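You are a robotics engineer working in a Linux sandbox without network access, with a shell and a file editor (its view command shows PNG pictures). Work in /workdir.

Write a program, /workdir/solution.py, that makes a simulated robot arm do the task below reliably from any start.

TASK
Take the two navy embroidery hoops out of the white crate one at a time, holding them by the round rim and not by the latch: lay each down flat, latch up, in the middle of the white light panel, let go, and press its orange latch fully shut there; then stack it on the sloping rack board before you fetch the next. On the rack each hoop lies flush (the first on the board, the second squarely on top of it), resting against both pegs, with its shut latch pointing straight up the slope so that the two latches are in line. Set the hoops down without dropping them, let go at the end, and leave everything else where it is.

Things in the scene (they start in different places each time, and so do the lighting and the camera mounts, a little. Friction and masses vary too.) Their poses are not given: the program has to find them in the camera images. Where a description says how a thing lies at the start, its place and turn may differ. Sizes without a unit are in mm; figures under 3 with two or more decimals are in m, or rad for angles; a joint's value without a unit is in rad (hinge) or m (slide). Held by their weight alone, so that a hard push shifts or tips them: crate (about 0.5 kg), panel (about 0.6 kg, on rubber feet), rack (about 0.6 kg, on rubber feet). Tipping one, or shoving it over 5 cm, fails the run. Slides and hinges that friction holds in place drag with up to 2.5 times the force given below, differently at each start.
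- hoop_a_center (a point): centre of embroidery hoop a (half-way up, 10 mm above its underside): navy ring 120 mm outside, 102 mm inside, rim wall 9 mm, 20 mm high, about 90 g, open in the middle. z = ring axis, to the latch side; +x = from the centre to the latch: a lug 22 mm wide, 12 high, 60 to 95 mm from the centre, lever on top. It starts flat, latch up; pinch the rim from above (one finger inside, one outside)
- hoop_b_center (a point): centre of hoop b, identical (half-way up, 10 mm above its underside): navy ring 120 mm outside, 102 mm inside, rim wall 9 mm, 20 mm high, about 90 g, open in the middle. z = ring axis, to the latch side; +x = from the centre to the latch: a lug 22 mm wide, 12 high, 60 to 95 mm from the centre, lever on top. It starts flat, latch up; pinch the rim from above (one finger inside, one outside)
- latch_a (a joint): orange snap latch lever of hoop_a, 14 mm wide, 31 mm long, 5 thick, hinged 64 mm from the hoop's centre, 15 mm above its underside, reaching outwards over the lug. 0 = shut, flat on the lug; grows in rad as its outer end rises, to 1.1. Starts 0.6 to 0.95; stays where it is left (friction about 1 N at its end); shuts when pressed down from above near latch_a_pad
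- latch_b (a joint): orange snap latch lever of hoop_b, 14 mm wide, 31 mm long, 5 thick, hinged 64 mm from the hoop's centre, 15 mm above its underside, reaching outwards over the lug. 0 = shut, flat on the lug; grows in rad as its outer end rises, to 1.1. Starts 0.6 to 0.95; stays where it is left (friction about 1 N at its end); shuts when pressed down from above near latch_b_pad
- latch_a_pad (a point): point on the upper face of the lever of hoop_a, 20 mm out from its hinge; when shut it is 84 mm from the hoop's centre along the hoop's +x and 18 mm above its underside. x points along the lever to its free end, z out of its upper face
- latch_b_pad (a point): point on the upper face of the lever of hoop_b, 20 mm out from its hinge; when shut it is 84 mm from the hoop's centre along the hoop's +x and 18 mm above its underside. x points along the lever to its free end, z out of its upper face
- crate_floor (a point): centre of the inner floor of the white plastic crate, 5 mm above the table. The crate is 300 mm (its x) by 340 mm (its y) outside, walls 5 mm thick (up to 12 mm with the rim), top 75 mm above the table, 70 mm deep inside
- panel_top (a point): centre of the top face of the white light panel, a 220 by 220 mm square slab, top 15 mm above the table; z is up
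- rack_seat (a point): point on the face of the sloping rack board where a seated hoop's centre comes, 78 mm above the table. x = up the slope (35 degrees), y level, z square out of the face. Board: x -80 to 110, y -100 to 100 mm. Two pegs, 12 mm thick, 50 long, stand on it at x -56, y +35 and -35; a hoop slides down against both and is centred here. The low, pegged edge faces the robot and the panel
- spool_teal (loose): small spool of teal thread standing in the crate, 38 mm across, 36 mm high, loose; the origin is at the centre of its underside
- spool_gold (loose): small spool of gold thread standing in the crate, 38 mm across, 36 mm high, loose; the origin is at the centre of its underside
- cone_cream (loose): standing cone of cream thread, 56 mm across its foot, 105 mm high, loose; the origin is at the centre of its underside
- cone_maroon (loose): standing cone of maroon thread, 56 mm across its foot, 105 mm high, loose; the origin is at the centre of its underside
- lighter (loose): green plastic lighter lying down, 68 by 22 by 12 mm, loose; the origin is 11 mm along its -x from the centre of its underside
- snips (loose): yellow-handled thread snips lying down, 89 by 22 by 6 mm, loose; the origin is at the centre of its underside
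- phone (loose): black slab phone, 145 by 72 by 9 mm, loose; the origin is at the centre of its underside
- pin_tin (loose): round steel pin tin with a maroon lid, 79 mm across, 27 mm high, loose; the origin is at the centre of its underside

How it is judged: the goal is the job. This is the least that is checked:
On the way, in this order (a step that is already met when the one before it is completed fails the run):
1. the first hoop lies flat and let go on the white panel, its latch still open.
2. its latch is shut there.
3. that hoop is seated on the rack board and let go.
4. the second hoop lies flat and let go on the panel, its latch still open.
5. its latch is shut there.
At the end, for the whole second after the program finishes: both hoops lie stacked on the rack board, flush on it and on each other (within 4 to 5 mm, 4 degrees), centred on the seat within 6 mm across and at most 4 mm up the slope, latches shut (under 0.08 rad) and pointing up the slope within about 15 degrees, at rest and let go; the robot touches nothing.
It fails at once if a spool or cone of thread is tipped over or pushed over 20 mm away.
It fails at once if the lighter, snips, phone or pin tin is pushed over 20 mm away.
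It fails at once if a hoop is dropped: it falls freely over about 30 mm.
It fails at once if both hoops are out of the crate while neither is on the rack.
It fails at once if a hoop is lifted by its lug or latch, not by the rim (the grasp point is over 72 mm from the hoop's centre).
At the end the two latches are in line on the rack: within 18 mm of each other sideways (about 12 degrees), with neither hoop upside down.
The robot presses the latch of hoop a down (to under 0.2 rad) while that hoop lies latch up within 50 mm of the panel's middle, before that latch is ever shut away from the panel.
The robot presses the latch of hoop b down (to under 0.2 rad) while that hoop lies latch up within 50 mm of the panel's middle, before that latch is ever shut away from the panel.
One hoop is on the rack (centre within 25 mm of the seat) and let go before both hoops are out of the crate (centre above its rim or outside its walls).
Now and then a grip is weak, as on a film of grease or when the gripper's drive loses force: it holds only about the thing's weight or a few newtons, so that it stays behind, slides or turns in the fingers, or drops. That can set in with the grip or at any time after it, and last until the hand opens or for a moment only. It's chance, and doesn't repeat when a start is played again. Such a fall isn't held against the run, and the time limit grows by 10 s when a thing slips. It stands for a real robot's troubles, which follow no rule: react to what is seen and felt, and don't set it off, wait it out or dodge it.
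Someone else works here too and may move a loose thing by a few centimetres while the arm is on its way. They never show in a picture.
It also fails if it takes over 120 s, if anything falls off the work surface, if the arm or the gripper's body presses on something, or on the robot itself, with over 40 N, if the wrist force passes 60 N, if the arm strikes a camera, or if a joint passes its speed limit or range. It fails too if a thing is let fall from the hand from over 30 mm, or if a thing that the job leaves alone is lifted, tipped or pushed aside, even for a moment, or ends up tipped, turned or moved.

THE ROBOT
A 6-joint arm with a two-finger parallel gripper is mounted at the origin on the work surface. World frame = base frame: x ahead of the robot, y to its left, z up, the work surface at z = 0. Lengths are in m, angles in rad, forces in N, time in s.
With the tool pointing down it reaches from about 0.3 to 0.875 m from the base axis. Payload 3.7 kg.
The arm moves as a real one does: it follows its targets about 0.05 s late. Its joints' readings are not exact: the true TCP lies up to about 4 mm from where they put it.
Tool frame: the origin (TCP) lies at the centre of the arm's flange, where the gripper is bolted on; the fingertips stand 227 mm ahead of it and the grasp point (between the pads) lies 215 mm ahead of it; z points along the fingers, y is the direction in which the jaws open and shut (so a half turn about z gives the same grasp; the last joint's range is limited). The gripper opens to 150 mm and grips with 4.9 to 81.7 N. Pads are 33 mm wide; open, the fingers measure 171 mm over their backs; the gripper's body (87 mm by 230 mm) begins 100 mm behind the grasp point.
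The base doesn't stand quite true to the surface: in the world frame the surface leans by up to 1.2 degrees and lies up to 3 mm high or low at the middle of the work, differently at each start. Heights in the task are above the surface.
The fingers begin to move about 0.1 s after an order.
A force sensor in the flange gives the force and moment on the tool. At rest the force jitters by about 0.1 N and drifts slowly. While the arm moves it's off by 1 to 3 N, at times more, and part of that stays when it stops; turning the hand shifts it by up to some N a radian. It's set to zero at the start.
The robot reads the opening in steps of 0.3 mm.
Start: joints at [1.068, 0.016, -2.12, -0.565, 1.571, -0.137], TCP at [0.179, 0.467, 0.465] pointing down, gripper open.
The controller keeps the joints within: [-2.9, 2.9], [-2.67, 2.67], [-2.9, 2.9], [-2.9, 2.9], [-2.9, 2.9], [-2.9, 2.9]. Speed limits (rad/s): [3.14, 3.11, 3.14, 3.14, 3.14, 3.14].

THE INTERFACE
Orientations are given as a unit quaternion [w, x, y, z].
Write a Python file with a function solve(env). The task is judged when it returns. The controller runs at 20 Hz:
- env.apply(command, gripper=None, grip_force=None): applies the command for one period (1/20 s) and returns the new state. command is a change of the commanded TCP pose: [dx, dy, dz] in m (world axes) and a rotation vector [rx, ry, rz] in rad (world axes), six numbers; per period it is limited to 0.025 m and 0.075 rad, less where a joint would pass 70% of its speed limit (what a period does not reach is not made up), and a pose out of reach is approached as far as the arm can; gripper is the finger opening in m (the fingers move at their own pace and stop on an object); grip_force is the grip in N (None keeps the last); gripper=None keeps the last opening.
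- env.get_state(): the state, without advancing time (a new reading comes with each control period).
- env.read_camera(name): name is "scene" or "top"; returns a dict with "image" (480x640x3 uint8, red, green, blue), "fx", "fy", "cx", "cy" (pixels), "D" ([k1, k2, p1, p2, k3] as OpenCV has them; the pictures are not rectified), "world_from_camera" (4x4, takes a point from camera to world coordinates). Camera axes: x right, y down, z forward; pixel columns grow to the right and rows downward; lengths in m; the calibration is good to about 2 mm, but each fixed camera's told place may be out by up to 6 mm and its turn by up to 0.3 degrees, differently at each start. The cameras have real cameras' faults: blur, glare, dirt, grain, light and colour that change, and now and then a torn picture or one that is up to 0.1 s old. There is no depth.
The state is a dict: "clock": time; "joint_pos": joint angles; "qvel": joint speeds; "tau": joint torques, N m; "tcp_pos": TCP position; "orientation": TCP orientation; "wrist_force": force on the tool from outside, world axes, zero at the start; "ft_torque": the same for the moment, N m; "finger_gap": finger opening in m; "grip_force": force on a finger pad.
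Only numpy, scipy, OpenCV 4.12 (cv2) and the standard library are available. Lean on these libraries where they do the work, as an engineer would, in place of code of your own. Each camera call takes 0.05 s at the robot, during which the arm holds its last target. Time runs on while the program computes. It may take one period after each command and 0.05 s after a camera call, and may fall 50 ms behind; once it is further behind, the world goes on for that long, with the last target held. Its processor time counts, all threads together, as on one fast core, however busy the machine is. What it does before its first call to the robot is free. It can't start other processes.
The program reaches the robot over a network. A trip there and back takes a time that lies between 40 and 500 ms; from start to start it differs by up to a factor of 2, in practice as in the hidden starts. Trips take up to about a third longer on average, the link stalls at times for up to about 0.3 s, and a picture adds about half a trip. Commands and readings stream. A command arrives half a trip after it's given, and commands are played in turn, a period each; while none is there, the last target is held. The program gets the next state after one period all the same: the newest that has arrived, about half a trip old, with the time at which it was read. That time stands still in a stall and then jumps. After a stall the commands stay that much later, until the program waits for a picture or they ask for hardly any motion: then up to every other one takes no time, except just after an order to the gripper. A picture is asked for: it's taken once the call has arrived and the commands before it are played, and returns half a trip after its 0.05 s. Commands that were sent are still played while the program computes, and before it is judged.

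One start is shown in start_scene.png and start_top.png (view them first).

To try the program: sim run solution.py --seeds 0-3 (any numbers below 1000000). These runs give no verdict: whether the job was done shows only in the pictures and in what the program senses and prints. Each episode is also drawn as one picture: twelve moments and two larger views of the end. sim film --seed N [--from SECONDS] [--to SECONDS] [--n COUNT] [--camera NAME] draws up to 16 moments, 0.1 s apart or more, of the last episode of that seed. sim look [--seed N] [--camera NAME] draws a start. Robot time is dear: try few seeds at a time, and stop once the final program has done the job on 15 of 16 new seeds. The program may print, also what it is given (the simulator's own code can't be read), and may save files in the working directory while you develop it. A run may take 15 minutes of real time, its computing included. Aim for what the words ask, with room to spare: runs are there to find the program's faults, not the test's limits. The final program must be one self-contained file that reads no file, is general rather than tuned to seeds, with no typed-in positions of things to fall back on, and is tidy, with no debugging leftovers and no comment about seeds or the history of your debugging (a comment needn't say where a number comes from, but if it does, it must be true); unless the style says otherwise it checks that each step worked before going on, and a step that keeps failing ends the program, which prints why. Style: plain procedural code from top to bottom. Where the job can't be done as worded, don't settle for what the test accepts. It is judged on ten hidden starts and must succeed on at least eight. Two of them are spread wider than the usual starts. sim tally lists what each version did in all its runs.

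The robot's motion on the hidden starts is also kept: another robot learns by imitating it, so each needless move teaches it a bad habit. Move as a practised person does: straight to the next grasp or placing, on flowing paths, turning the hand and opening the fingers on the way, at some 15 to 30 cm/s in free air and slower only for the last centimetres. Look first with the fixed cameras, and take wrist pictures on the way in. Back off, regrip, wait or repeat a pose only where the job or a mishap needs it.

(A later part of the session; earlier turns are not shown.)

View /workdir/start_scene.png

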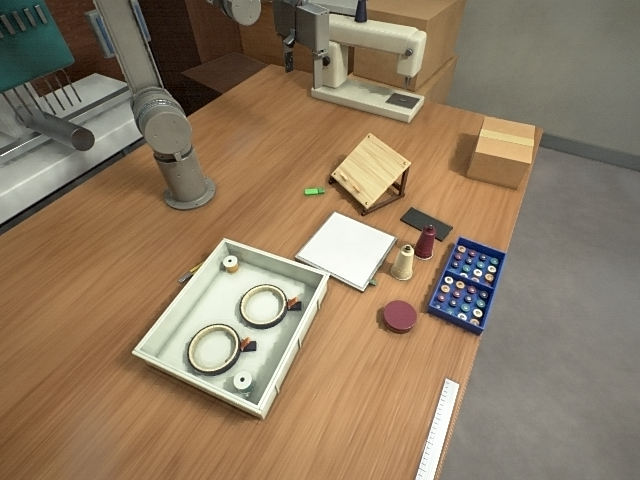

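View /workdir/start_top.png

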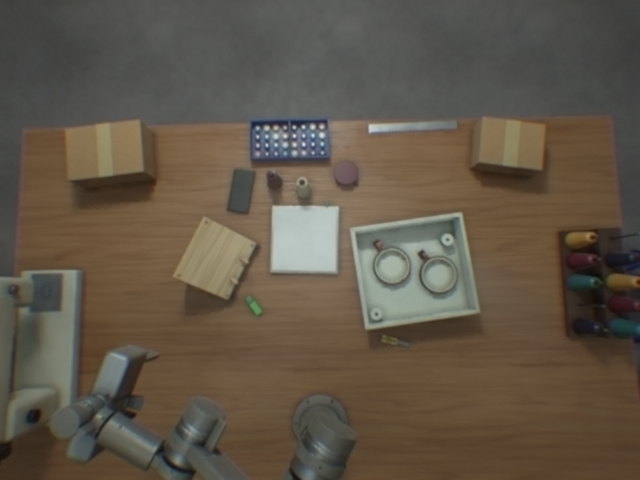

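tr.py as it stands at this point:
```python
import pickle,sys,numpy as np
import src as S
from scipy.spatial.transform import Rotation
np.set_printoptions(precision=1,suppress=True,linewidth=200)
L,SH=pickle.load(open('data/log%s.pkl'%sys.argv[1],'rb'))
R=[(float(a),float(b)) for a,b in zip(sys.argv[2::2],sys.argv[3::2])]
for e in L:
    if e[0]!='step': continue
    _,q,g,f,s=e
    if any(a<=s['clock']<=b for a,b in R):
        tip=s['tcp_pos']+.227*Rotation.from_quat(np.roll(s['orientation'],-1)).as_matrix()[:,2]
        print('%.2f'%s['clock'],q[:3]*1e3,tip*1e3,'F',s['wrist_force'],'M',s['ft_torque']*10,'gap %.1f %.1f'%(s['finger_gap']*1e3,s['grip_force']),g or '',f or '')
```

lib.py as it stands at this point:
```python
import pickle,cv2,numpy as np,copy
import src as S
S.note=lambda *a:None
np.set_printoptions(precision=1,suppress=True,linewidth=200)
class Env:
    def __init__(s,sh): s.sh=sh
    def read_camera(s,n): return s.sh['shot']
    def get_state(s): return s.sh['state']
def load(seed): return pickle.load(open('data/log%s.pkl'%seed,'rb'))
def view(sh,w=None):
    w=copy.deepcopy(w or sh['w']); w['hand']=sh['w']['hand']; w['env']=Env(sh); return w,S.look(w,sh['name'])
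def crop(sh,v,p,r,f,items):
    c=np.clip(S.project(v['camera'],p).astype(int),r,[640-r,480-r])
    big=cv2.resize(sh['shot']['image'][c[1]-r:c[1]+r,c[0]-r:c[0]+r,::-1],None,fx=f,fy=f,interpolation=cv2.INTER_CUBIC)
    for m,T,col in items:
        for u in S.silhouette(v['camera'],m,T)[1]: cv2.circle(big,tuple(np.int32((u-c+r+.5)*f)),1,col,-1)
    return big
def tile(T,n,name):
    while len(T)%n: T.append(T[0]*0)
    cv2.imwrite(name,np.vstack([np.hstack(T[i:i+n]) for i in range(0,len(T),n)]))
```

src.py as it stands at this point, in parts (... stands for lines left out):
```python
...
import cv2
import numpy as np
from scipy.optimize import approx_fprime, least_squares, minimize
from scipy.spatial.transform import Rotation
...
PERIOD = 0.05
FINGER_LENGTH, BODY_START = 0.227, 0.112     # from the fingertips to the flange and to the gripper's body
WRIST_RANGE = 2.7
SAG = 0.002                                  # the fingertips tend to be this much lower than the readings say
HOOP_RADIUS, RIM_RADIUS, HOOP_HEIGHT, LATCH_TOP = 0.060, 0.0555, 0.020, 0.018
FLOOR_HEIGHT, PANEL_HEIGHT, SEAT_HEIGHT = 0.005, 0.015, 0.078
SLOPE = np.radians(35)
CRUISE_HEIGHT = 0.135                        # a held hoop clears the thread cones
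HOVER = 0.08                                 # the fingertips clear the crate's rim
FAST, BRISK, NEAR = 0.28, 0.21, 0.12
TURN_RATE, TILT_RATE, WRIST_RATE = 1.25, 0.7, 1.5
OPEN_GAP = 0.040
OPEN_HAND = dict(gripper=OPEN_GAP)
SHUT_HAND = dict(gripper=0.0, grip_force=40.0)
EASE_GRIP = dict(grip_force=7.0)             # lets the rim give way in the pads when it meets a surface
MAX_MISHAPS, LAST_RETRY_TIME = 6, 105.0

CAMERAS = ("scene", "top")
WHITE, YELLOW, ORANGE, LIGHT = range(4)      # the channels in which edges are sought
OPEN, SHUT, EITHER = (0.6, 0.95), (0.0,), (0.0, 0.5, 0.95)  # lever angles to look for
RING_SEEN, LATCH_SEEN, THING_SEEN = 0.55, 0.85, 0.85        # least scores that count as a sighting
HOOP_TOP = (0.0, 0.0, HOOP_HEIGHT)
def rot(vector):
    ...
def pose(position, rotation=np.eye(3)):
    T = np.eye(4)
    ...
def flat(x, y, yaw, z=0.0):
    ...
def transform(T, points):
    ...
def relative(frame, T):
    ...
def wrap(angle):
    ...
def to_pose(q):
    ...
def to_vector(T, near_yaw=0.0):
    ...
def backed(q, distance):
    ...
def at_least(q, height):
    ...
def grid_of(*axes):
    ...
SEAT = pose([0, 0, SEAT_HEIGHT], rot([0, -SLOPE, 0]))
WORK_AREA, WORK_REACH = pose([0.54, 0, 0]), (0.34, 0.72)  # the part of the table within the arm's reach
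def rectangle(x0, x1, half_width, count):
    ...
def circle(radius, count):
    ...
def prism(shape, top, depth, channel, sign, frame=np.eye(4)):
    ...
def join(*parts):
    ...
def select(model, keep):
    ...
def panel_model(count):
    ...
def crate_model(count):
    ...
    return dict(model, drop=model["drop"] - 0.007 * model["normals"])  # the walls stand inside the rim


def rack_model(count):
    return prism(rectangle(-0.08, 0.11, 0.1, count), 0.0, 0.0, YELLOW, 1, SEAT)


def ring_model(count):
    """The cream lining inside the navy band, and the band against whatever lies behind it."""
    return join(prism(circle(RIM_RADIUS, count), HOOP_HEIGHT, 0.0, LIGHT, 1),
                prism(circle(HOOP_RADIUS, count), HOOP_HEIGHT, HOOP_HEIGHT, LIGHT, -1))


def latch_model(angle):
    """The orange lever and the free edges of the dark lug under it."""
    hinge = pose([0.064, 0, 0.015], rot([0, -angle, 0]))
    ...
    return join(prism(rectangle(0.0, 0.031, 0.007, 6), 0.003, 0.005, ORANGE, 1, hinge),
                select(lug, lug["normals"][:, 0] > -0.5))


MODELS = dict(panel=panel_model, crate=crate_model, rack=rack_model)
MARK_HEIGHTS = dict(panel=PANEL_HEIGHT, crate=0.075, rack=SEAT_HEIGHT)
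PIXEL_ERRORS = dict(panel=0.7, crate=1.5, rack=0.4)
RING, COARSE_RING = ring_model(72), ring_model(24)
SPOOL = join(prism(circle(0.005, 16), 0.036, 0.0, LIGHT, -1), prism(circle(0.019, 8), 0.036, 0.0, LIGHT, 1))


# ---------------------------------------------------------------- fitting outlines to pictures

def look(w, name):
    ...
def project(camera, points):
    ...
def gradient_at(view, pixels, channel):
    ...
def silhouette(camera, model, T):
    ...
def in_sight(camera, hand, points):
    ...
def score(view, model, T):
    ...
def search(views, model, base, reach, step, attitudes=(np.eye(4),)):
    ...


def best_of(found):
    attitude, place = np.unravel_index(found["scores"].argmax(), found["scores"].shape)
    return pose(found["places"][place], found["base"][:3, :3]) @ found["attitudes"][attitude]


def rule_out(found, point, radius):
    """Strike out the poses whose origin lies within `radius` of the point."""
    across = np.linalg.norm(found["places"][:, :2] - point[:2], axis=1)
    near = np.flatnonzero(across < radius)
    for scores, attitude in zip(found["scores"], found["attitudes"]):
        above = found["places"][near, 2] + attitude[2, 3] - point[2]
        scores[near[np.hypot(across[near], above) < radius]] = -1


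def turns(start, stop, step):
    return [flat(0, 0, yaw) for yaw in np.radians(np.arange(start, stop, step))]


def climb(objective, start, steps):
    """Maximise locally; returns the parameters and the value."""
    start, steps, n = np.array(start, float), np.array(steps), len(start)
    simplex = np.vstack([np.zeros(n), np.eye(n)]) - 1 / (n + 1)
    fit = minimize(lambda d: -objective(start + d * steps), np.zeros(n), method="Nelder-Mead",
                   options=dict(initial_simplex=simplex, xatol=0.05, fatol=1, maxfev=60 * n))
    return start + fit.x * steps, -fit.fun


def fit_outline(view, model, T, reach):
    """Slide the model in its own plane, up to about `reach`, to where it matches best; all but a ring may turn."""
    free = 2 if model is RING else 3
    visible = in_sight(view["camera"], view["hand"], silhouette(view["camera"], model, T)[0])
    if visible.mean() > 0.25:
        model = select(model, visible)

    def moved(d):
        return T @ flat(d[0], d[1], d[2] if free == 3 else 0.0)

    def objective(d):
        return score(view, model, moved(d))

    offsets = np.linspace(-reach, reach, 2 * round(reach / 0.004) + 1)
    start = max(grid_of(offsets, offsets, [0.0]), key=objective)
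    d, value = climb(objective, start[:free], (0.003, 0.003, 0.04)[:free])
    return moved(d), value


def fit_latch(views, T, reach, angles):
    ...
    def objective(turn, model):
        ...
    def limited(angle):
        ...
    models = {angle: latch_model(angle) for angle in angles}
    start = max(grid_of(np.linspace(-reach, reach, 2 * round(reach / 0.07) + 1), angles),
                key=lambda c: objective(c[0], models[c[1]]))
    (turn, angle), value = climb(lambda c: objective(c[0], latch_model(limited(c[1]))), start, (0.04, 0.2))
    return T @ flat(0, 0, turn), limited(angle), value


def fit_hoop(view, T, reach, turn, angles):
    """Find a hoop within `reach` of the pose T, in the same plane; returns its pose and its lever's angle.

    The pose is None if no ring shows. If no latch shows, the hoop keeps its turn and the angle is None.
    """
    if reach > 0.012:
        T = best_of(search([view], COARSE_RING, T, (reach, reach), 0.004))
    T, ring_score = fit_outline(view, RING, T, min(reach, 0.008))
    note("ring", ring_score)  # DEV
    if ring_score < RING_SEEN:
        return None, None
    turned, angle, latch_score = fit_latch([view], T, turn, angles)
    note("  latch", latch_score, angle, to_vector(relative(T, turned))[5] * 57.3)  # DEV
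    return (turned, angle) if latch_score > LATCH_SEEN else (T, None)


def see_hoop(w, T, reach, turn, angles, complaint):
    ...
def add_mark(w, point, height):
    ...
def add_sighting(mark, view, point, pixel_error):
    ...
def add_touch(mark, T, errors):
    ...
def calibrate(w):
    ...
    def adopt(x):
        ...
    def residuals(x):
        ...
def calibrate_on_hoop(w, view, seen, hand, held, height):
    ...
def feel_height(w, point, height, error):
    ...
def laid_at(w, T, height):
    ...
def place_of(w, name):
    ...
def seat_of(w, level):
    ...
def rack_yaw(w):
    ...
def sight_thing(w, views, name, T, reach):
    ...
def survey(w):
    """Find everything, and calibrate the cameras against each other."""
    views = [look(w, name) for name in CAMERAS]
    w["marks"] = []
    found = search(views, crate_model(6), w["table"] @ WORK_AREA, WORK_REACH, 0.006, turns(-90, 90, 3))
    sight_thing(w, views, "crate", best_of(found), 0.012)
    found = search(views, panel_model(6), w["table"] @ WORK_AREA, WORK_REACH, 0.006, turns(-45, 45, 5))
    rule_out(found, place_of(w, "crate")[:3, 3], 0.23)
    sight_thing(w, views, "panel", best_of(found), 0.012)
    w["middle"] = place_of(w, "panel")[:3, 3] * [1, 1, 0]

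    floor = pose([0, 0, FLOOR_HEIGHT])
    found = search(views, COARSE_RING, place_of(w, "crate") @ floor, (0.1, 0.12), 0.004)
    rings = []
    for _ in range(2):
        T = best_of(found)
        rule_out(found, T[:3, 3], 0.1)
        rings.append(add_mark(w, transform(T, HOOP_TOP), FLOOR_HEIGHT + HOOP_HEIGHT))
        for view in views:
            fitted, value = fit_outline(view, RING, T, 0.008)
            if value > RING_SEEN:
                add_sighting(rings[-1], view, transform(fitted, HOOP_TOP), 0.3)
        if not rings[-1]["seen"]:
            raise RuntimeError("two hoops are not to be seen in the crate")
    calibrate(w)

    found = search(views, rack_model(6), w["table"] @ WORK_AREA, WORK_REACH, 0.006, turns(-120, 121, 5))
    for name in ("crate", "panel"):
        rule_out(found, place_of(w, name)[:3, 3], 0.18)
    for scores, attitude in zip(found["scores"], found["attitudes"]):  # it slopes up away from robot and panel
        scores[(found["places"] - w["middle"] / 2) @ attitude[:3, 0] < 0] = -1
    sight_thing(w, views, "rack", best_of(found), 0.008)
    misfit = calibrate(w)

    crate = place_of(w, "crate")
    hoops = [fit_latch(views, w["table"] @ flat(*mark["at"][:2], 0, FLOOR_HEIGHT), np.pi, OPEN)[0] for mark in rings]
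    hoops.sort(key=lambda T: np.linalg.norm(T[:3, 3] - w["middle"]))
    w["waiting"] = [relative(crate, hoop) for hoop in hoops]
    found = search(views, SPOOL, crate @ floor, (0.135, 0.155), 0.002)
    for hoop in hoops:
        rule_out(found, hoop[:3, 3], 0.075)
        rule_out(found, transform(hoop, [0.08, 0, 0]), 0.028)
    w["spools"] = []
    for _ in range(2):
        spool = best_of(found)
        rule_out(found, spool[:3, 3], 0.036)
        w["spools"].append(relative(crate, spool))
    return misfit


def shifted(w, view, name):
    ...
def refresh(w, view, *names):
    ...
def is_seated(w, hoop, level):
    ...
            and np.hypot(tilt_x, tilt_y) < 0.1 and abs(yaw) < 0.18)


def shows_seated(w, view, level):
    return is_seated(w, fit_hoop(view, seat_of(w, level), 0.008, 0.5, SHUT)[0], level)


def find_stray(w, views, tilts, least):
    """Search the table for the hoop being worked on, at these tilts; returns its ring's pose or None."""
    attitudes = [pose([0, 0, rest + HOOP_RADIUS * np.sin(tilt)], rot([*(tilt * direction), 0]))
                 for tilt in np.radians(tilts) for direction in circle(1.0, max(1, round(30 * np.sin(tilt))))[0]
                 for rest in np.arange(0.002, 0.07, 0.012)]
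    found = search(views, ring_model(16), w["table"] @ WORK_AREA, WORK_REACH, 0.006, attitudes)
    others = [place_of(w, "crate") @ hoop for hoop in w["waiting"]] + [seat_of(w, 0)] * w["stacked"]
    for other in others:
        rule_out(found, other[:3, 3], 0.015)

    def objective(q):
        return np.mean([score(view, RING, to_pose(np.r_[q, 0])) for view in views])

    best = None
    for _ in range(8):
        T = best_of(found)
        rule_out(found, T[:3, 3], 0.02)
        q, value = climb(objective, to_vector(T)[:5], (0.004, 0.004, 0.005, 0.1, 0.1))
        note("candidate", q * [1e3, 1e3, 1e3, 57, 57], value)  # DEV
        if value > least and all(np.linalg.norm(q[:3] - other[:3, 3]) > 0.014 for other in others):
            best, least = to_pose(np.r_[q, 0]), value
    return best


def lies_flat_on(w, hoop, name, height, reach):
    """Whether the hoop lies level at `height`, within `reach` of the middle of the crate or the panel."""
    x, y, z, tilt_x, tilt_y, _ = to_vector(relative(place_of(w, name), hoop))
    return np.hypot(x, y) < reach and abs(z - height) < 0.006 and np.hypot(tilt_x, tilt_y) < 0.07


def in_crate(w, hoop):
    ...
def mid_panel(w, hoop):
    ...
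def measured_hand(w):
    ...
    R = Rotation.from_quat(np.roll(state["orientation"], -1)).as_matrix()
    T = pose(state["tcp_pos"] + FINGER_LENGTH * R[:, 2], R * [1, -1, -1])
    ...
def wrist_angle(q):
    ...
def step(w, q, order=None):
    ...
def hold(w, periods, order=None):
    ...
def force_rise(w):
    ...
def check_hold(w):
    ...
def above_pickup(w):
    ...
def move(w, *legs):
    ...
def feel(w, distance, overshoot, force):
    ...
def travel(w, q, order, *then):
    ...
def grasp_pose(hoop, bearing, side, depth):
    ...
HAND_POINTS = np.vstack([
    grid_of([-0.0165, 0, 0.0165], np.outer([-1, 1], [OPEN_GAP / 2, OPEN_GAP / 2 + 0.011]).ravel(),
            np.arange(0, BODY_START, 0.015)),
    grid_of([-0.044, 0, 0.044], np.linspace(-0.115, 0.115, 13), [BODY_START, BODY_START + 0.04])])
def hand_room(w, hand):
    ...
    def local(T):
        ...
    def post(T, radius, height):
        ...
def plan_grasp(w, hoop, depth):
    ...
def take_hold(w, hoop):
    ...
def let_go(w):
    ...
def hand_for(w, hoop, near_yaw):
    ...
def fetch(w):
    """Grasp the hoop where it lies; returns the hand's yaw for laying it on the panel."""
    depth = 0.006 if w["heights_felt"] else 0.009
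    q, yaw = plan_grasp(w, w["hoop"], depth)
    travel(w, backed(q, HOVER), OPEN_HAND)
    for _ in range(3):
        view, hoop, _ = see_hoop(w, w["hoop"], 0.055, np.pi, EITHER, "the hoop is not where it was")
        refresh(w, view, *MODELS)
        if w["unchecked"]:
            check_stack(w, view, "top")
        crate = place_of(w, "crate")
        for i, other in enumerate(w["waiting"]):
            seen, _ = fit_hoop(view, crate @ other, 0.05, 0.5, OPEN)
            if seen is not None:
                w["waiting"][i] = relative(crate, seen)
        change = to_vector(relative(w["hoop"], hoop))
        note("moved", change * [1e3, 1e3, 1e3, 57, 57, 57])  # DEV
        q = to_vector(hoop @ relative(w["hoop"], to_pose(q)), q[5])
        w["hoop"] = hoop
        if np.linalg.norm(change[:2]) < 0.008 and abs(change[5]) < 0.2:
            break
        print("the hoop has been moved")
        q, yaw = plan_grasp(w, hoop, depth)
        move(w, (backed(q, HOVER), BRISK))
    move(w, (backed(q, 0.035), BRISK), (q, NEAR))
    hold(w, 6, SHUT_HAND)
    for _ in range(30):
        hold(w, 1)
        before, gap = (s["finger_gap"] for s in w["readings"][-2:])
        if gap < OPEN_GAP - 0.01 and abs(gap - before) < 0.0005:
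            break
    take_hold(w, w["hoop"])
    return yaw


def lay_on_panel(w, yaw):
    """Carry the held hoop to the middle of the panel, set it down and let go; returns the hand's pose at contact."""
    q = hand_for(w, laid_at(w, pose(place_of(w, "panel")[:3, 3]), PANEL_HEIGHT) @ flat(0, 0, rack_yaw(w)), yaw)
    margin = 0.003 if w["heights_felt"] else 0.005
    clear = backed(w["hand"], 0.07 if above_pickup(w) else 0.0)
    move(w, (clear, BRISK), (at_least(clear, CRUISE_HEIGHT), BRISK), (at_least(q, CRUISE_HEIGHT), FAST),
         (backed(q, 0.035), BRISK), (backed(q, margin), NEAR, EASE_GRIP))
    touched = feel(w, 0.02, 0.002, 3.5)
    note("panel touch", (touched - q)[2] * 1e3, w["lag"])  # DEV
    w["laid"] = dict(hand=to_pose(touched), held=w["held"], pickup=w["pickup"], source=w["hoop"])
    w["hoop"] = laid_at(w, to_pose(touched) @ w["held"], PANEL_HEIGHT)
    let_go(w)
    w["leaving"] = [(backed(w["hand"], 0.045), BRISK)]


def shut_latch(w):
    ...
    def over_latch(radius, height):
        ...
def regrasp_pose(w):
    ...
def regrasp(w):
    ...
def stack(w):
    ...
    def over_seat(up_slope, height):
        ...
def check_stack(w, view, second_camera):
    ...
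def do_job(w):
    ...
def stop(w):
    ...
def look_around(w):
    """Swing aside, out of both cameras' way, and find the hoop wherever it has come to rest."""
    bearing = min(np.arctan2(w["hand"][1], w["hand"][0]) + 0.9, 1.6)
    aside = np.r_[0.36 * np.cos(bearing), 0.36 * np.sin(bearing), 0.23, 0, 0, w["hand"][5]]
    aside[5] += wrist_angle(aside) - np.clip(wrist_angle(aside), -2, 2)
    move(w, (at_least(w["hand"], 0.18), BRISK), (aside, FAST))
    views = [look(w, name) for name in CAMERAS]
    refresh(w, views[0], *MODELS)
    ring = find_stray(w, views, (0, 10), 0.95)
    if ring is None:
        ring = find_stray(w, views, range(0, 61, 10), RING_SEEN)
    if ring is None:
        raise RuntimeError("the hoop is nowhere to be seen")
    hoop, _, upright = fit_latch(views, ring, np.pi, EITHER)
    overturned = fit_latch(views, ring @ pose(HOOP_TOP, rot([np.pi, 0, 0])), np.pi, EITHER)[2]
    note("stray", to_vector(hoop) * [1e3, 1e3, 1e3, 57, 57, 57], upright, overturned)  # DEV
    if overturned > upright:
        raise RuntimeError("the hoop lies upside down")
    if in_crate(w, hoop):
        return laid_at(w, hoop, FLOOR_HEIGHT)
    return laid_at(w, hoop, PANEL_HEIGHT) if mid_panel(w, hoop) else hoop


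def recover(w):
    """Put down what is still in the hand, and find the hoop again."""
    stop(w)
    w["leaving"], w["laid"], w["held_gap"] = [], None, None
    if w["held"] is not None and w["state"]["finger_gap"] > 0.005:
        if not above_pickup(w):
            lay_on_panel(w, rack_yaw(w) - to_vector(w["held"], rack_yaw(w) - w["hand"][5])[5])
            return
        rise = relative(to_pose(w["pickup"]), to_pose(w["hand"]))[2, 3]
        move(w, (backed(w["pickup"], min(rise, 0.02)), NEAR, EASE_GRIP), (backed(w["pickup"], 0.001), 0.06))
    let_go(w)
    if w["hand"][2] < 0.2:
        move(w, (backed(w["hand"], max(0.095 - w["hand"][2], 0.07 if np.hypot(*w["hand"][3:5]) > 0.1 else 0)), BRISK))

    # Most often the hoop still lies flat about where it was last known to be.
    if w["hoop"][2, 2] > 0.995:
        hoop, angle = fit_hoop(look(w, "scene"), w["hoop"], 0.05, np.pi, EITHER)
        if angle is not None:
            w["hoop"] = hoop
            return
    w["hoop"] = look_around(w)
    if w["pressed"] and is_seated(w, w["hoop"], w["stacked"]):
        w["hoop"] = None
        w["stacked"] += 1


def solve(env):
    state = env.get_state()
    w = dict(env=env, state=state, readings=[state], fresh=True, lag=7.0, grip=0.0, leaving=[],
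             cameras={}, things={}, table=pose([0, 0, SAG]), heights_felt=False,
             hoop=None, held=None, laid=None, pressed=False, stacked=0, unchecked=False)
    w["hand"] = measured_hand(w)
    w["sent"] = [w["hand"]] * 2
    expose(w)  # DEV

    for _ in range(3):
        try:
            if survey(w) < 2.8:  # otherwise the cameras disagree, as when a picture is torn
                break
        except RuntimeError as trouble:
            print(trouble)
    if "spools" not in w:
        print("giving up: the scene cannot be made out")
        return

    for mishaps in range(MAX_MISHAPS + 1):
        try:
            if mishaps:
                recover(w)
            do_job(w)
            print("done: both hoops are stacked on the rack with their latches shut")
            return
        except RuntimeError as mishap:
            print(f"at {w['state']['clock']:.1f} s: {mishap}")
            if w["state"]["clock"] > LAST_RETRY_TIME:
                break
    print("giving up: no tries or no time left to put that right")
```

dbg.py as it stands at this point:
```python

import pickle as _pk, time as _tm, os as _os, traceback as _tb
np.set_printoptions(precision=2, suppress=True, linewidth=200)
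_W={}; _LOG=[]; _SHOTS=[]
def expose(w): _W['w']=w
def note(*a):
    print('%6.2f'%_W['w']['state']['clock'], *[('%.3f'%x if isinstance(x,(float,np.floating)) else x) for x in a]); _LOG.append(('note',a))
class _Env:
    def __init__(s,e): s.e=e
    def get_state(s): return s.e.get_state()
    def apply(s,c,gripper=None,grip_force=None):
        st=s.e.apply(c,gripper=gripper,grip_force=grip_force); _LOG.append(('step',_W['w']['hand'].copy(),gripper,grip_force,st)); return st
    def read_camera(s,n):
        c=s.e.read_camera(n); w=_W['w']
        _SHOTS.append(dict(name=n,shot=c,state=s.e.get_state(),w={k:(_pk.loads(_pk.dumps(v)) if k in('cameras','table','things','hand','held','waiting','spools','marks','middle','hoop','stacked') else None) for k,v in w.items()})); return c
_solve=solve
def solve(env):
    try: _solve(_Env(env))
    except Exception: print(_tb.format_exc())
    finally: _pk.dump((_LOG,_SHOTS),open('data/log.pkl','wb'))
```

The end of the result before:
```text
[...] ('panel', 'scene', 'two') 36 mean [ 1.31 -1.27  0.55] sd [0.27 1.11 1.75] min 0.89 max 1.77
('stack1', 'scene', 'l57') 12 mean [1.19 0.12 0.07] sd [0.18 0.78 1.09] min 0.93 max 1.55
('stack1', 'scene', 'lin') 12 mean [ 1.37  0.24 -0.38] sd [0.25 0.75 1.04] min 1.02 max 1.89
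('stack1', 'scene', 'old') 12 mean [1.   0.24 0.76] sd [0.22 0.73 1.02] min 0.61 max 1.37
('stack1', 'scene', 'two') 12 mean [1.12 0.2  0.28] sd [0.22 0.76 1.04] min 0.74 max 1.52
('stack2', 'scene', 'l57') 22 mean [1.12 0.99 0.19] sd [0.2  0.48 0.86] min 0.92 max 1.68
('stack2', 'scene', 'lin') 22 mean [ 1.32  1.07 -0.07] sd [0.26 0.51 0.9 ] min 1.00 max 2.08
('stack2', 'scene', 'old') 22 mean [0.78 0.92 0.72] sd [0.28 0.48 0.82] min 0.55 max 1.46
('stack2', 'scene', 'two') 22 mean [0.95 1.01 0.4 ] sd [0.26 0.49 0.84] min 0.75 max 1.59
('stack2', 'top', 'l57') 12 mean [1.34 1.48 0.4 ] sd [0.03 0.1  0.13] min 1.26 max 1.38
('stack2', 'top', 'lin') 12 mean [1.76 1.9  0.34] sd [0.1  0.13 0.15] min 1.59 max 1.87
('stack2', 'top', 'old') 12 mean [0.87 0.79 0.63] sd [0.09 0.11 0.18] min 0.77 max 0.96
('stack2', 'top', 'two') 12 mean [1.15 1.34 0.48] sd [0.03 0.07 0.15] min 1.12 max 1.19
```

```bash
cd /workdir; python3 - <<'E'
s=open('src.py').read()
def rep(a,b):
    global s
    assert a in s,a
    s=s.replace(a,b)
rep('''def ring_model(count):
    """The cream lining inside the navy band, and the band against whatever lies behind it."""
    return join(prism(circle(RIM_RADIUS, count), HOOP_HEIGHT, 0.0, LIGHT, 1),
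                prism(circle(HOOP_RADIUS, count), HOOP_HEIGHT, HOOP_HEIGHT, LIGHT, -1))''','''def ring_model(count, hoops=1):
    """The cream lining inside the navy band, and the wall of a pile of hoops against whatever lies behind it."""
    return join(prism(circle(RIM_RADIUS, 2 * count), HOOP_HEIGHT, 0.0, LIGHT, 1),
                prism(circle(HOOP_RADIUS, count), HOOP_HEIGHT, hoops * HOOP_HEIGHT, LIGHT, -1))''')
rep("ring_model(72), ring_model(24)","ring_model(48), ring_model(14)")
rep("ring_model(16), w[","COARSE_RING, w[")
rep('''def fit_outline(view, model, T, reach):
    """Slide the model in its own plane, up to about `reach`, to where it matches best; all but a ring may turn."""
    free = 2 if model is RING else 3
''','''def fit_outline(view, model, T, reach, turning=True):
    """Slide and turn the model in its own plane, up to about `reach`, to where it matches best."""
    free = 3 if turning else 2
''')
rep("d[2] if free == 3 else 0.0","d[2] if turning else 0.0")
rep("def fit_hoop(view, T, reach, turn, angles):","def fit_hoop(view, T, reach, turn, angles, ring=RING):")
rep("fit_outline(view, RING, T, min(reach, 0.008))","fit_outline(view, ring, T, min(reach, 0.008), turning=False)")
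rep("fit_outline(view, RING, T, 0.008)","fit_outline(view, RING, T, 0.008, turning=False)")
rep("0.008, 0.5, SHUT)[0], level)","0.008, 0.5, SHUT, ring_model(48, level + 1))[0], level)")
rep('''        q, value = climb(objective, to_vector(T)[:5], (0.004, 0.004, 0.005, 0.1, 0.1))
''','''        q, _ = climb(lambda q: np.mean(scores(q)), to_vector(T)[:5], (0.004, 0.004, 0.005, 0.1, 0.1))
        value = min(scores(q))  # any straight edge looks like a ring seen edge-on, but only from one camera
''')
rep('''    def objective(q):
        return np.mean([score(view, RING, to_pose(np.r_[q, 0])) for view in views])
''','''    def scores(q):
        return [score(view, RING, to_pose(np.r_[q, 0])) for view in views]
''')
rep("find_stray(w, views, (0, 10), 0.95)","find_stray(w, views, (0, 10), 0.9)")
rep("range(0, 61, 10), RING_SEEN)","range(0, 51, 10), 0.45)")
rep('''        refresh(w, view, *MODELS)
        if w["unchecked"]''','''        refresh(w, view, "panel", "rack")
        if w["unchecked"]''')
rep('''        print("the hoop has been moved")
''','''        print("the hoop has been moved")
        refresh(w, view, "crate")
''')
rep('''        if angle is not None:
            w["hoop"] = hoop
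            return
''','''        if angle is not None or (hoop is not None and np.linalg.norm((hoop - w["hoop"])[:3, 3]) < 0.012):
            w["hoop"] = hoop
            return
''')
rep('''    clear = backed(w["hand"], 0.07 if above_pickup(w) else 0.0)
    move(w, (clear, BRISK), (at_least(clear, CRUISE_HEIGHT), BRISK), (at_least(q, CRUISE_HEIGHT), FAST),
         (backed(q, 0.035), BRISK), (backed(q, margin), NEAR, EASE_GRIP))
''','''    if above_pickup(w) and lies_flat_on(w, w["hoop"], "panel", PANEL_HEIGHT, 0.05):
        legs = [(backed(w["hand"], 0.025), NEAR), (backed(q, 0.025), NEAR)]
    else:
        clear = backed(w["hand"], 0.07 if above_pickup(w) else 0.0)
        legs = [(clear, BRISK), (at_least(clear, CRUISE_HEIGHT), BRISK), (at_least(q, CRUISE_HEIGHT), FAST),
                (backed(q, 0.035), BRISK)]
    move(w, *legs, (backed(q, margin), NEAR, EASE_GRIP))
''')
i=s.index("    for mishaps in range(MAX_MISHAPS + 1):")
s=s[:i]+'''    mishaps = []
    while True:
        try:
            if mishaps:
                recover(w)
            do_job(w)
            print("done: both hoops are stacked on the rack with their latches shut")
            return
        except RuntimeError as mishap:
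            print(f"at {w['state']['clock']:.1f} s: {mishap}")
            mishaps.append(str(mishap))
        if mishaps.count(mishaps[-1]) >= MAX_REPEATS or len(mishaps) >= MAX_MISHAPS:
            print(f"giving up, as this keeps happening: {mishaps[-1]}")
            return
        if w["state"]["clock"] > LAST_RETRY_TIME:
            print("giving up, as there is no time left to put that right")
            return
'''
rep("MAX_MISHAPS, LAST_RETRY_TIME = 6, 105.0","MAX_REPEATS, MAX_MISHAPS, LAST_RETRY_TIME = 4, 8, 105.0")
open('src.py','w').write(s)
d=open('dbg.py').read()
d=d.replace('''        st=s.e.apply(''','''        w=_W['w']
        if w.get('held') is not None and w.get('held_gap') is not None:
            if s.prev is not w['pickup']: s.prev=w['pickup']; s.n+=1; s.k=0
            s.k+=1
            if (s.n,s.k) in _DROPS: gripper=w['held_gap']+_LOOSE; s.back=8; print('TEST DROP',w['state']['clock'])
        s.back-=1
        if s.back==0 and gripper is None and w.get('held') is not None: gripper=0.0
        st=s.e.apply(''').replace("s.e=e","s.e=e; s.prev=None; s.n=0; s.k=0; s.back=-1")
open('dbg.py','w').write(d)
E
cat > try.sh <<'E'
#!/bin/bash
(cat src.py dbg.py; echo "_DROPS=[$DROPS]; _LOOSE=${LOOSE:-0.004}") > dev.py
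for s in "$@"; do sim run dev.py --seeds $s > data/out$s.txt; mv data/log.pkl data/log$s.pkl; grep -vE ' (calib|refresh|ring|latch [0-9]|plan|moved \[|gap|panel look|grip look|candidate|rack look)|printed|^1 run' data/out$s.txt; done
E
DROPS="(1,32),(3,20)" ./try.sh 9
```

```text
seed 9: ran (34.74 s, 8.91 s of it while the program computed)
  peaks (forces smoothed over 0.04 s; joint_speed as a share of its limit): {'wrist_N': 3.52, 'joint_speed': 0.46}; upsets: ['panel was moved 22 mm at 2.9 s']
    the panel has been moved
    TEST DROP 8.1833
    at 9.0 s: the hoop slipped in the fingers
    at 13.4 s: the hoop is nowhere to be seen
     17.57 stray [468.24  -1.62  43.78  31.15  12.65  58.12] 0.447 0.584
    at 17.6 s: the hoop lies upside down
     21.21 stray [467.36  -1.32  42.7   29.35  14.01 -51.06] 0.379 0.640
    at 21.2 s: the hoop lies upside down
    at 24.8 s: the hoop is nowhere to be seen
    at 28.3 s: the hoop is nowhere to be seen
    at 32.0 s: the hoop is nowhere to be seen
    giving up, as this keeps happening: the hoop is nowhere to be seen
seed 9 drawn, picture: /workdir/pics/film_35_9.png
```

```bash
cd /workdir; sim film --seed 9 --from 8.3 --to 9.4 --n 12; grep -A18 -m1 candidate data/out9.txt;  python3 tr.py 9 8.2 9.1
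```

View /workdir/pics/film_35_9.png

```text
picture: /workdir/pics/part_1_9.png
     13.42 candidate [ 557.12 -393.42   35.68   -1.53    3.04] 0.015
     13.42 candidate [ 556.64 -390.93   42.24    0.72    3.05] 0.046
     13.42 candidate [475.57 -13.84  34.98   0.72   0.16] 0.229
     13.42 candidate [ 553.75 -386.32   57.94    2.05    7.99] 0.091
     13.42 candidate [ 571.68 -405.98   33.07   -3.61   -3.82] 0.141
     13.42 candidate [466.8  -17.64  -8.57  -3.08  12.59] 0.388
     13.42 candidate [466.7   -1.73  19.35   2.72   1.4 ] 0.740
     13.42 candidate [473.13 -12.19  43.3    8.31   7.25] 0.306
     13.42 candidate [ 557.12 -393.42   35.68   -1.53    3.04] 0.015
     13.42 candidate [ 554.81 -396.09   36.94  -11.72   11.88] 0.046
     13.42 candidate [ 560.82 -379.09  103.32  -14.8   -36.7 ] 0.196
     13.42 candidate [318.23 591.13  81.35 -45.47  -2.06] 0.288
     13.42 candidate [475.57 -13.84  34.98   0.72   0.16] 0.229
     13.42 candidate [285.06 593.91  95.7  -42.92 -23.47] 0.246
     13.42 candidate [248.07 546.27 108.45 -42.36  -8.06] 0.234
     13.42 candidate [275.44 654.03  65.3  -50.92  -6.92] 0.281
    at 13.4 s: the hoop is nowhere to be seen
     15.81 ring 0.232
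     17.57 refresh panel [-0.06  3.44 -0.37] 2.027
8.26 [446.2 -31.2 135. ] [477.  -74.2 135.9] F [ 1.2 -1.6 -1.3] M [0.  0.6 0.1] gap 7.9 39.5 0.01193 
8.29 [438.6 -20.5 135. ] [471.9 -67.  135.9] F [ 0.  -1.3 -1. ] M [0.1 0.5 0.2] gap 7.9 39.5  
8.32 [431.   -9.8 135. ] [466.7 -59.9 135.9] F [-0.3 -0.7 -1.4] M [0.2 0.5 0. ] gap 7.9 39.5  
8.40 [423.4   0.9 135. ] [455.2 -43.8 135.9] F [ 0.2 -0.6 -2.5] M [-0.   0.6  0.2] gap 7.9 39.5  
8.44 [415.9  11.6 135. ] [448.8 -34.9 135.9] F [ 0.3 -1.2 -2.8] M [0.2 0.5 0.2] gap 7.9 39.5  
8.51 [408.4  22.2 135. ] [438.6 -20.6 135.9] F [-0.7  0.5 -1. ] M [-0.1  0.6 -0.1] gap 7.9 39.5  
8.54 [400.9  32.9 135. ] [433.6 -13.5 135.9] F [-1.2 -1.1  0.4] M [ 0.  -0.3 -0.1] gap 9.2 0.1  
8.58 [393.5  43.6 135. ] [427.4  -4.6 136. ] F [-0.7 -0.2 -0.1] M [-0.1 -0.1  0.1] gap 10.7 0.0  
8.62 [386.2  54.  134.8] [421.2   4.2 136.1] F [-0.2  0.6 -0.7] M [-0.1  0.  -0.1] gap 11.6 0.0  
8.69 [379.5  63.7 133.8] [411.2  18.5 136.1] F [ 0.1  0.9 -0.8] M [-0.1  0.   0. ] gap 11.9 0.0  
8.75 [373.8  72.  131.5] [402.5  30.9 136.1] F [-0.2 -0.3 -0.4] M [ 0.  -0.1  0.2] gap 11.9 0.0  
8.79 [369.4  78.4 127.3] [396.3  39.8 136.1] F [-0.8  1.3 -0.1] M [-0.   0.  -0.2] gap 11.9 0.0  
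8.86 [366.5  82.6 121. ] [386.7  53.8 136.1] F [ 1.1 -0.2 -1.2] M [0.3 0.2 0. ] gap 11.9 0.0  
8.89 [364.9  84.9 112.7] [382.3  60.4 135.8] F [1.5 1.6 0. ] M [ 0.5  0.8 -0.1] gap 10.7 0.0  
8.95 [364.3  85.9 103.2] [375.8  70.9 134.6] F [-1.   2.2 -0.7] M [ 0.8  0.8 -0.1] gap 4.3 0.0  7.0
9.00 [364.2  86.1  93. ] [371.7  78.1 132. ] F [-1.   2.1  0.3] M [ 1.   0.9 -0. ] gap 1.5 0.0  
9.05 [364.2  86.1  83. ] [369.2  83.1 127.4] F [-0.8  0.8 -0. ] M [1.1 1.  0.1] gap 0.6 0.0  
9.10 [364.2  86.1  76. ] [367.8  86.1 120.3] F [-1.3  1.5  0.6] M [ 0.7  0.8 -0.1] gap 0.6 0.0
```

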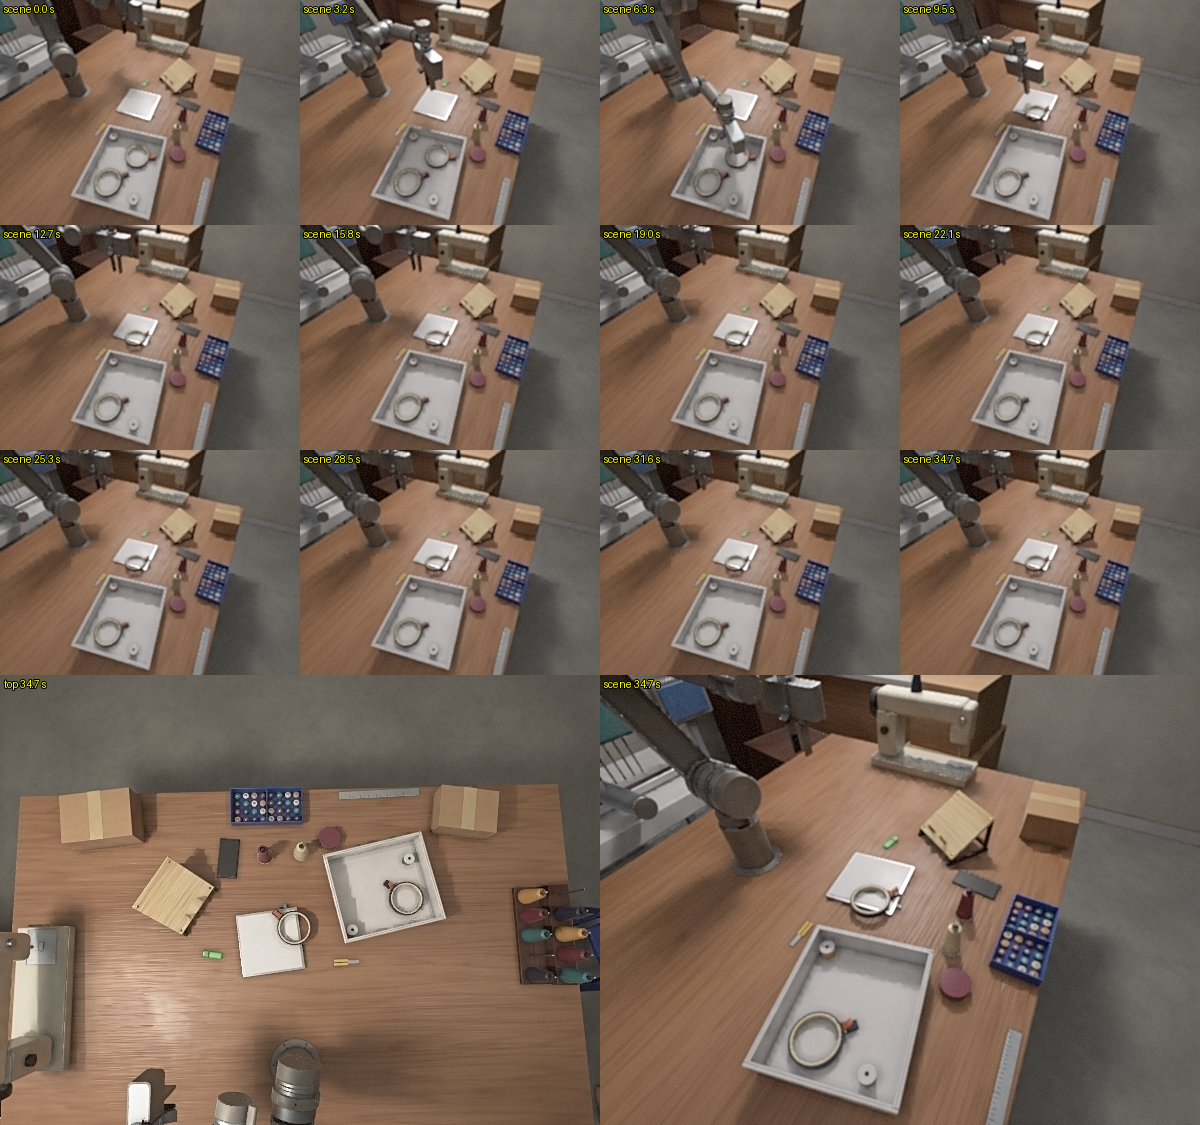

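```bash
cd /workdir; cp data/log9.pkl data/logd9.pkl; cp data/log1.pkl data/logd1.pkl; cp data/log6.pkl data/logd6.pkl; cp data/log8.pkl data/logd8.pkl; python3 - <<'E'
s=open('src.py').read()
def rep(a,b):
    global s
    assert a in s,a
    s=s.replace(a,b)
def between(a,b,new):
    global s
    i=s.index(a); j=s.index(b,i) if b else len(s)
    s=s[:i]+new+s[j:]
between("def rule_out(","def turns(",'''def rule_out(found, point, radius):
    found["scores"][:, np.linalg.norm(found["places"][:, :2] - point[:2], axis=1) < radius] = -1


''')
between("def find_stray(","def lies_flat_on",'''def erase_hoop(view, hoop):
    """Wipe a known hoop's lining from the view, so that a search passes it by."""
    outline = project(view["camera"], transform(hoop, RING["points"][:96]))
    light = view["gradients"][LIGHT * view["rows"]:]
    cv2.polylines(light, [np.int32(np.rint(outline))], True, (0, 0), 3)


def find_ring(views, base, reach, tilts, rests):
    """Search for a ring at these tilts, its lowest point at these heights; returns the best score and its pose."""
    attitudes = [pose([0, 0, rest + HOOP_RADIUS * np.sin(tilt)], rot([*(tilt * direction), 0]))
                 for tilt in np.radians(tilts) for direction in circle(1.0, max(1, round(42 * np.sin(tilt))))[0]
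                 for rest in rests]
    found = search(views, COARSE_RING, base, reach, 0.004, attitudes)

    def scores(q):
        return [score(view, RING, to_pose(np.r_[q, 0])) for view in views]

    candidates = []
    for _ in range(10):
        T = best_of(found)
        rule_out(found, T[:3, 3], 0.01)
        q, _ = climb(lambda q: np.mean(scores(q)), to_vector(T)[:5], (0.004, 0.004, 0.005, 0.1, 0.1))
        # Any straight edge looks like a ring seen edge-on, but only from one camera.
        candidates.append((min(scores(q)), to_pose(np.r_[q, 0])))
        note("candidate", q * [1e3, 1e3, 1e3, 57, 57], np.array(scores(q)))  # DEV
    return max(candidates, key=lambda candidate: candidate[0])


def find_stray(w, views):
    """Find the hoop being worked on: lying about flat anywhere, or in any attitude near where it was lost."""
    for view in views:
        for other in [place_of(w, "crate") @ hoop for hoop in w["waiting"]] + [seat_of(w, 0)] * w["stacked"]:
            erase_hoop(view, other)
    value, ring = find_ring(views, w["table"] @ WORK_AREA, WORK_REACH, (0, 8), (0.002, 0.008, 0.015))
    if value < 0.9:
        tilted = find_ring(views, laid_at(w, pose(w["lost_at"]), 0.0), (0.2, 0.2), range(0, 49, 8),
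                           np.arange(0.002, 0.075, 0.008))
        value, ring = max((value, ring), tilted, key=lambda candidate: candidate[0])
    if value < 0.45:
        raise RuntimeError("the hoop is nowhere to be seen")
    hoop, _, upright = fit_latch(views, ring, np.pi, EITHER)
    overturned = fit_latch(views, ring @ pose(HOOP_TOP, rot([np.pi, 0, 0])), np.pi, EITHER)[2]
    note("stray", to_vector(hoop) * [1e3, 1e3, 1e3, 57, 57, 57], value, upright, overturned)  # DEV
    if overturned > upright:
        raise RuntimeError("the hoop lies upside down")
    if in_crate(w, hoop):
        return laid_at(w, hoop, FLOOR_HEIGHT)
    return laid_at(w, hoop, PANEL_HEIGHT) if mid_panel(w, hoop) else hoop


''')
between('''    ring = find_stray(w, views, (0, 10)''',"def recover",'''    return find_stray(w, views)


''')
rep("+ 0.9, 1.6)","+ 0.9, 1.4)")
rep('''    stop(w)
    w["leaving"], w["laid"]''','''    if w["hand"][2] < 0.2:  # not yet swung aside
        w["lost_at"] = measured_hand(w)[:3] if w["held"] is not None else w["hoop"][:3, 3]
    stop(w)
    w["leaving"], w["laid"]''')
open('src.py','w').write(s)
E
cat > t11.py <<'E'
from lib import *
import sys,time
np.set_printoptions(precision=2)
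T=[]
for s in sys.argv[1:]:
    L,SH=load(s); n=0
    for a,b in zip(SH[2:],SH[3:]):
        if a['name']=='scene' and b['name']=='top' and a['w']['hand'][2]>0.22 and n<2:
            n+=1; w,va=view(a); _,vb=view(b,w); 
            w['lost_at']=w.get('lost_at') if w.get('lost_at') is not None else dict(d9=[.43,-.01,0]).get(s,w['hoop'][:3,3])
            S.note=lambda *x:(x[0]=='stray' or (x[0]=='candidate' and x[2].min()>.4)) and print('   ',*x)
            t=time.process_time()
            try: h=S.find_stray(w,[va,vb])
            except RuntimeError as e: print(e); continue
            print(s,'%.1f s'%(time.process_time()-t))
            if n==1: T+=[crop(x,v,h[:3,3],45,5,[(S.ring_model(12),h,(0,255,0)),(S.latch_model(.7),h,(255,0,0))]) for x,v in((a,va),(b,vb))]
tile(T,4,'z1.png')
E
sed -i "s/'hoop','stacked'/'hoop','stacked','lost_at'/" dbg.py
OMP_NUM_THREADS=1 python3 t11.py d9 d1 d6 d8
```

View /workdir/z1.png

```text
    candidate [466.75  -1.84  19.73   2.6    1.43] [0.94 0.74]
    candidate [466.84  -1.84  19.33   1.65   0.89] [0.93 0.73]
    candidate [471.47 -18.38  18.37 -14.31  -2.13] [0.69 0.4 ]
    candidate [466.61  -1.74  19.4    2.55   1.38] [0.94 0.74]
    candidate [466.62  -1.59  19.25   2.82   1.32] [0.94 0.74]
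    candidate [470.49 -19.48  22.51 -13.65   1.14] [0.66 0.42]
    stray [466.61  -1.74  19.4    2.55   1.38  48.67] 0.742655191974219 1.0876805462445172 0.6083016854687214
d9 1.9 s
    candidate [466.71  -1.69  19.14   3.34   1.7 ] [0.9  0.73]
    candidate [466.51  -1.53  19.48   2.96   1.46] [0.9  0.74]
    candidate [471.6  -19.7   20.79 -14.19  -0.89] [0.68 0.42]
    candidate [471.4  -18.69  18.73 -14.46  -2.23] [0.69 0.42]
    candidate [466.74  -1.49  19.57   3.16   1.53] [0.9  0.74]
    candidate [466.73  -1.73  19.69   3.03   1.27] [0.9  0.74]
    candidate [468.71 -18.99  16.79 -29.16  -2.39] [0.6  0.91]
    candidate [458.58  11.93  30.24  46.39  25.31] [0.43 0.49]
    candidate [255.17  80.58 126.19   1.93 -41.97] [0.59 0.45]
    stray [466.51  -1.53  19.48   2.96   1.46  48.44] 0.7394760059986007 1.0797085824413821 0.5951441544128832
d9 1.9 s
    candidate [812.77 724.21  -1.99  -9.47  10.31] [0.52 0.52]
    candidate [649.42 458.69  64.33  -5.54 -51.71] [0.59 0.5 ]
    candidate [649.34 459.94  68.54  -2.23 -53.05] [0.59 0.52]
    stray [ 812.77  724.21   -1.99   -9.47   10.31 -103.79] 0.5192859004629655 0.324057821999968 0.25831628479072766
d1 1.8 s
    candidate [812.98 726.97   0.37  -6.12   9.97] [0.51 0.52]
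    candidate [649.54 458.37  63.69  -6.64 -51.42] [0.61 0.49]
    stray [ 812.98  726.97    0.37   -6.12    9.97 -103.09] 0.5117508518697336 0.28747939614194373 0.2907145526924752
the hoop lies upside down
    candidate [664.13  18.53  -2.45   7.2  -13.14] [0.47 0.43]
    candidate [818.22 670.81  21.23 -17.69   5.83] [0.57 0.44]
the hoop is nowhere to be seen
the hoop is nowhere to be seen
    candidate [ 478.37 -445.05    7.07   -1.69    1.67] [1.84 0.96]
    candidate [ 478.53 -445.02    7.32   -1.29    1.69] [1.85 0.96]
    candidate [831.05 591.59 -15.66  -1.59  11.85] [0.54 0.43]
    candidate [822.05 724.05  -5.11  -7.86   3.39] [0.55 0.44]
    stray [ 478.53 -445.02    7.32   -1.29    1.69  166.57] 0.9607303656993503 1.0926410561312068 0.7082365313838522
d8 0.5 s
```

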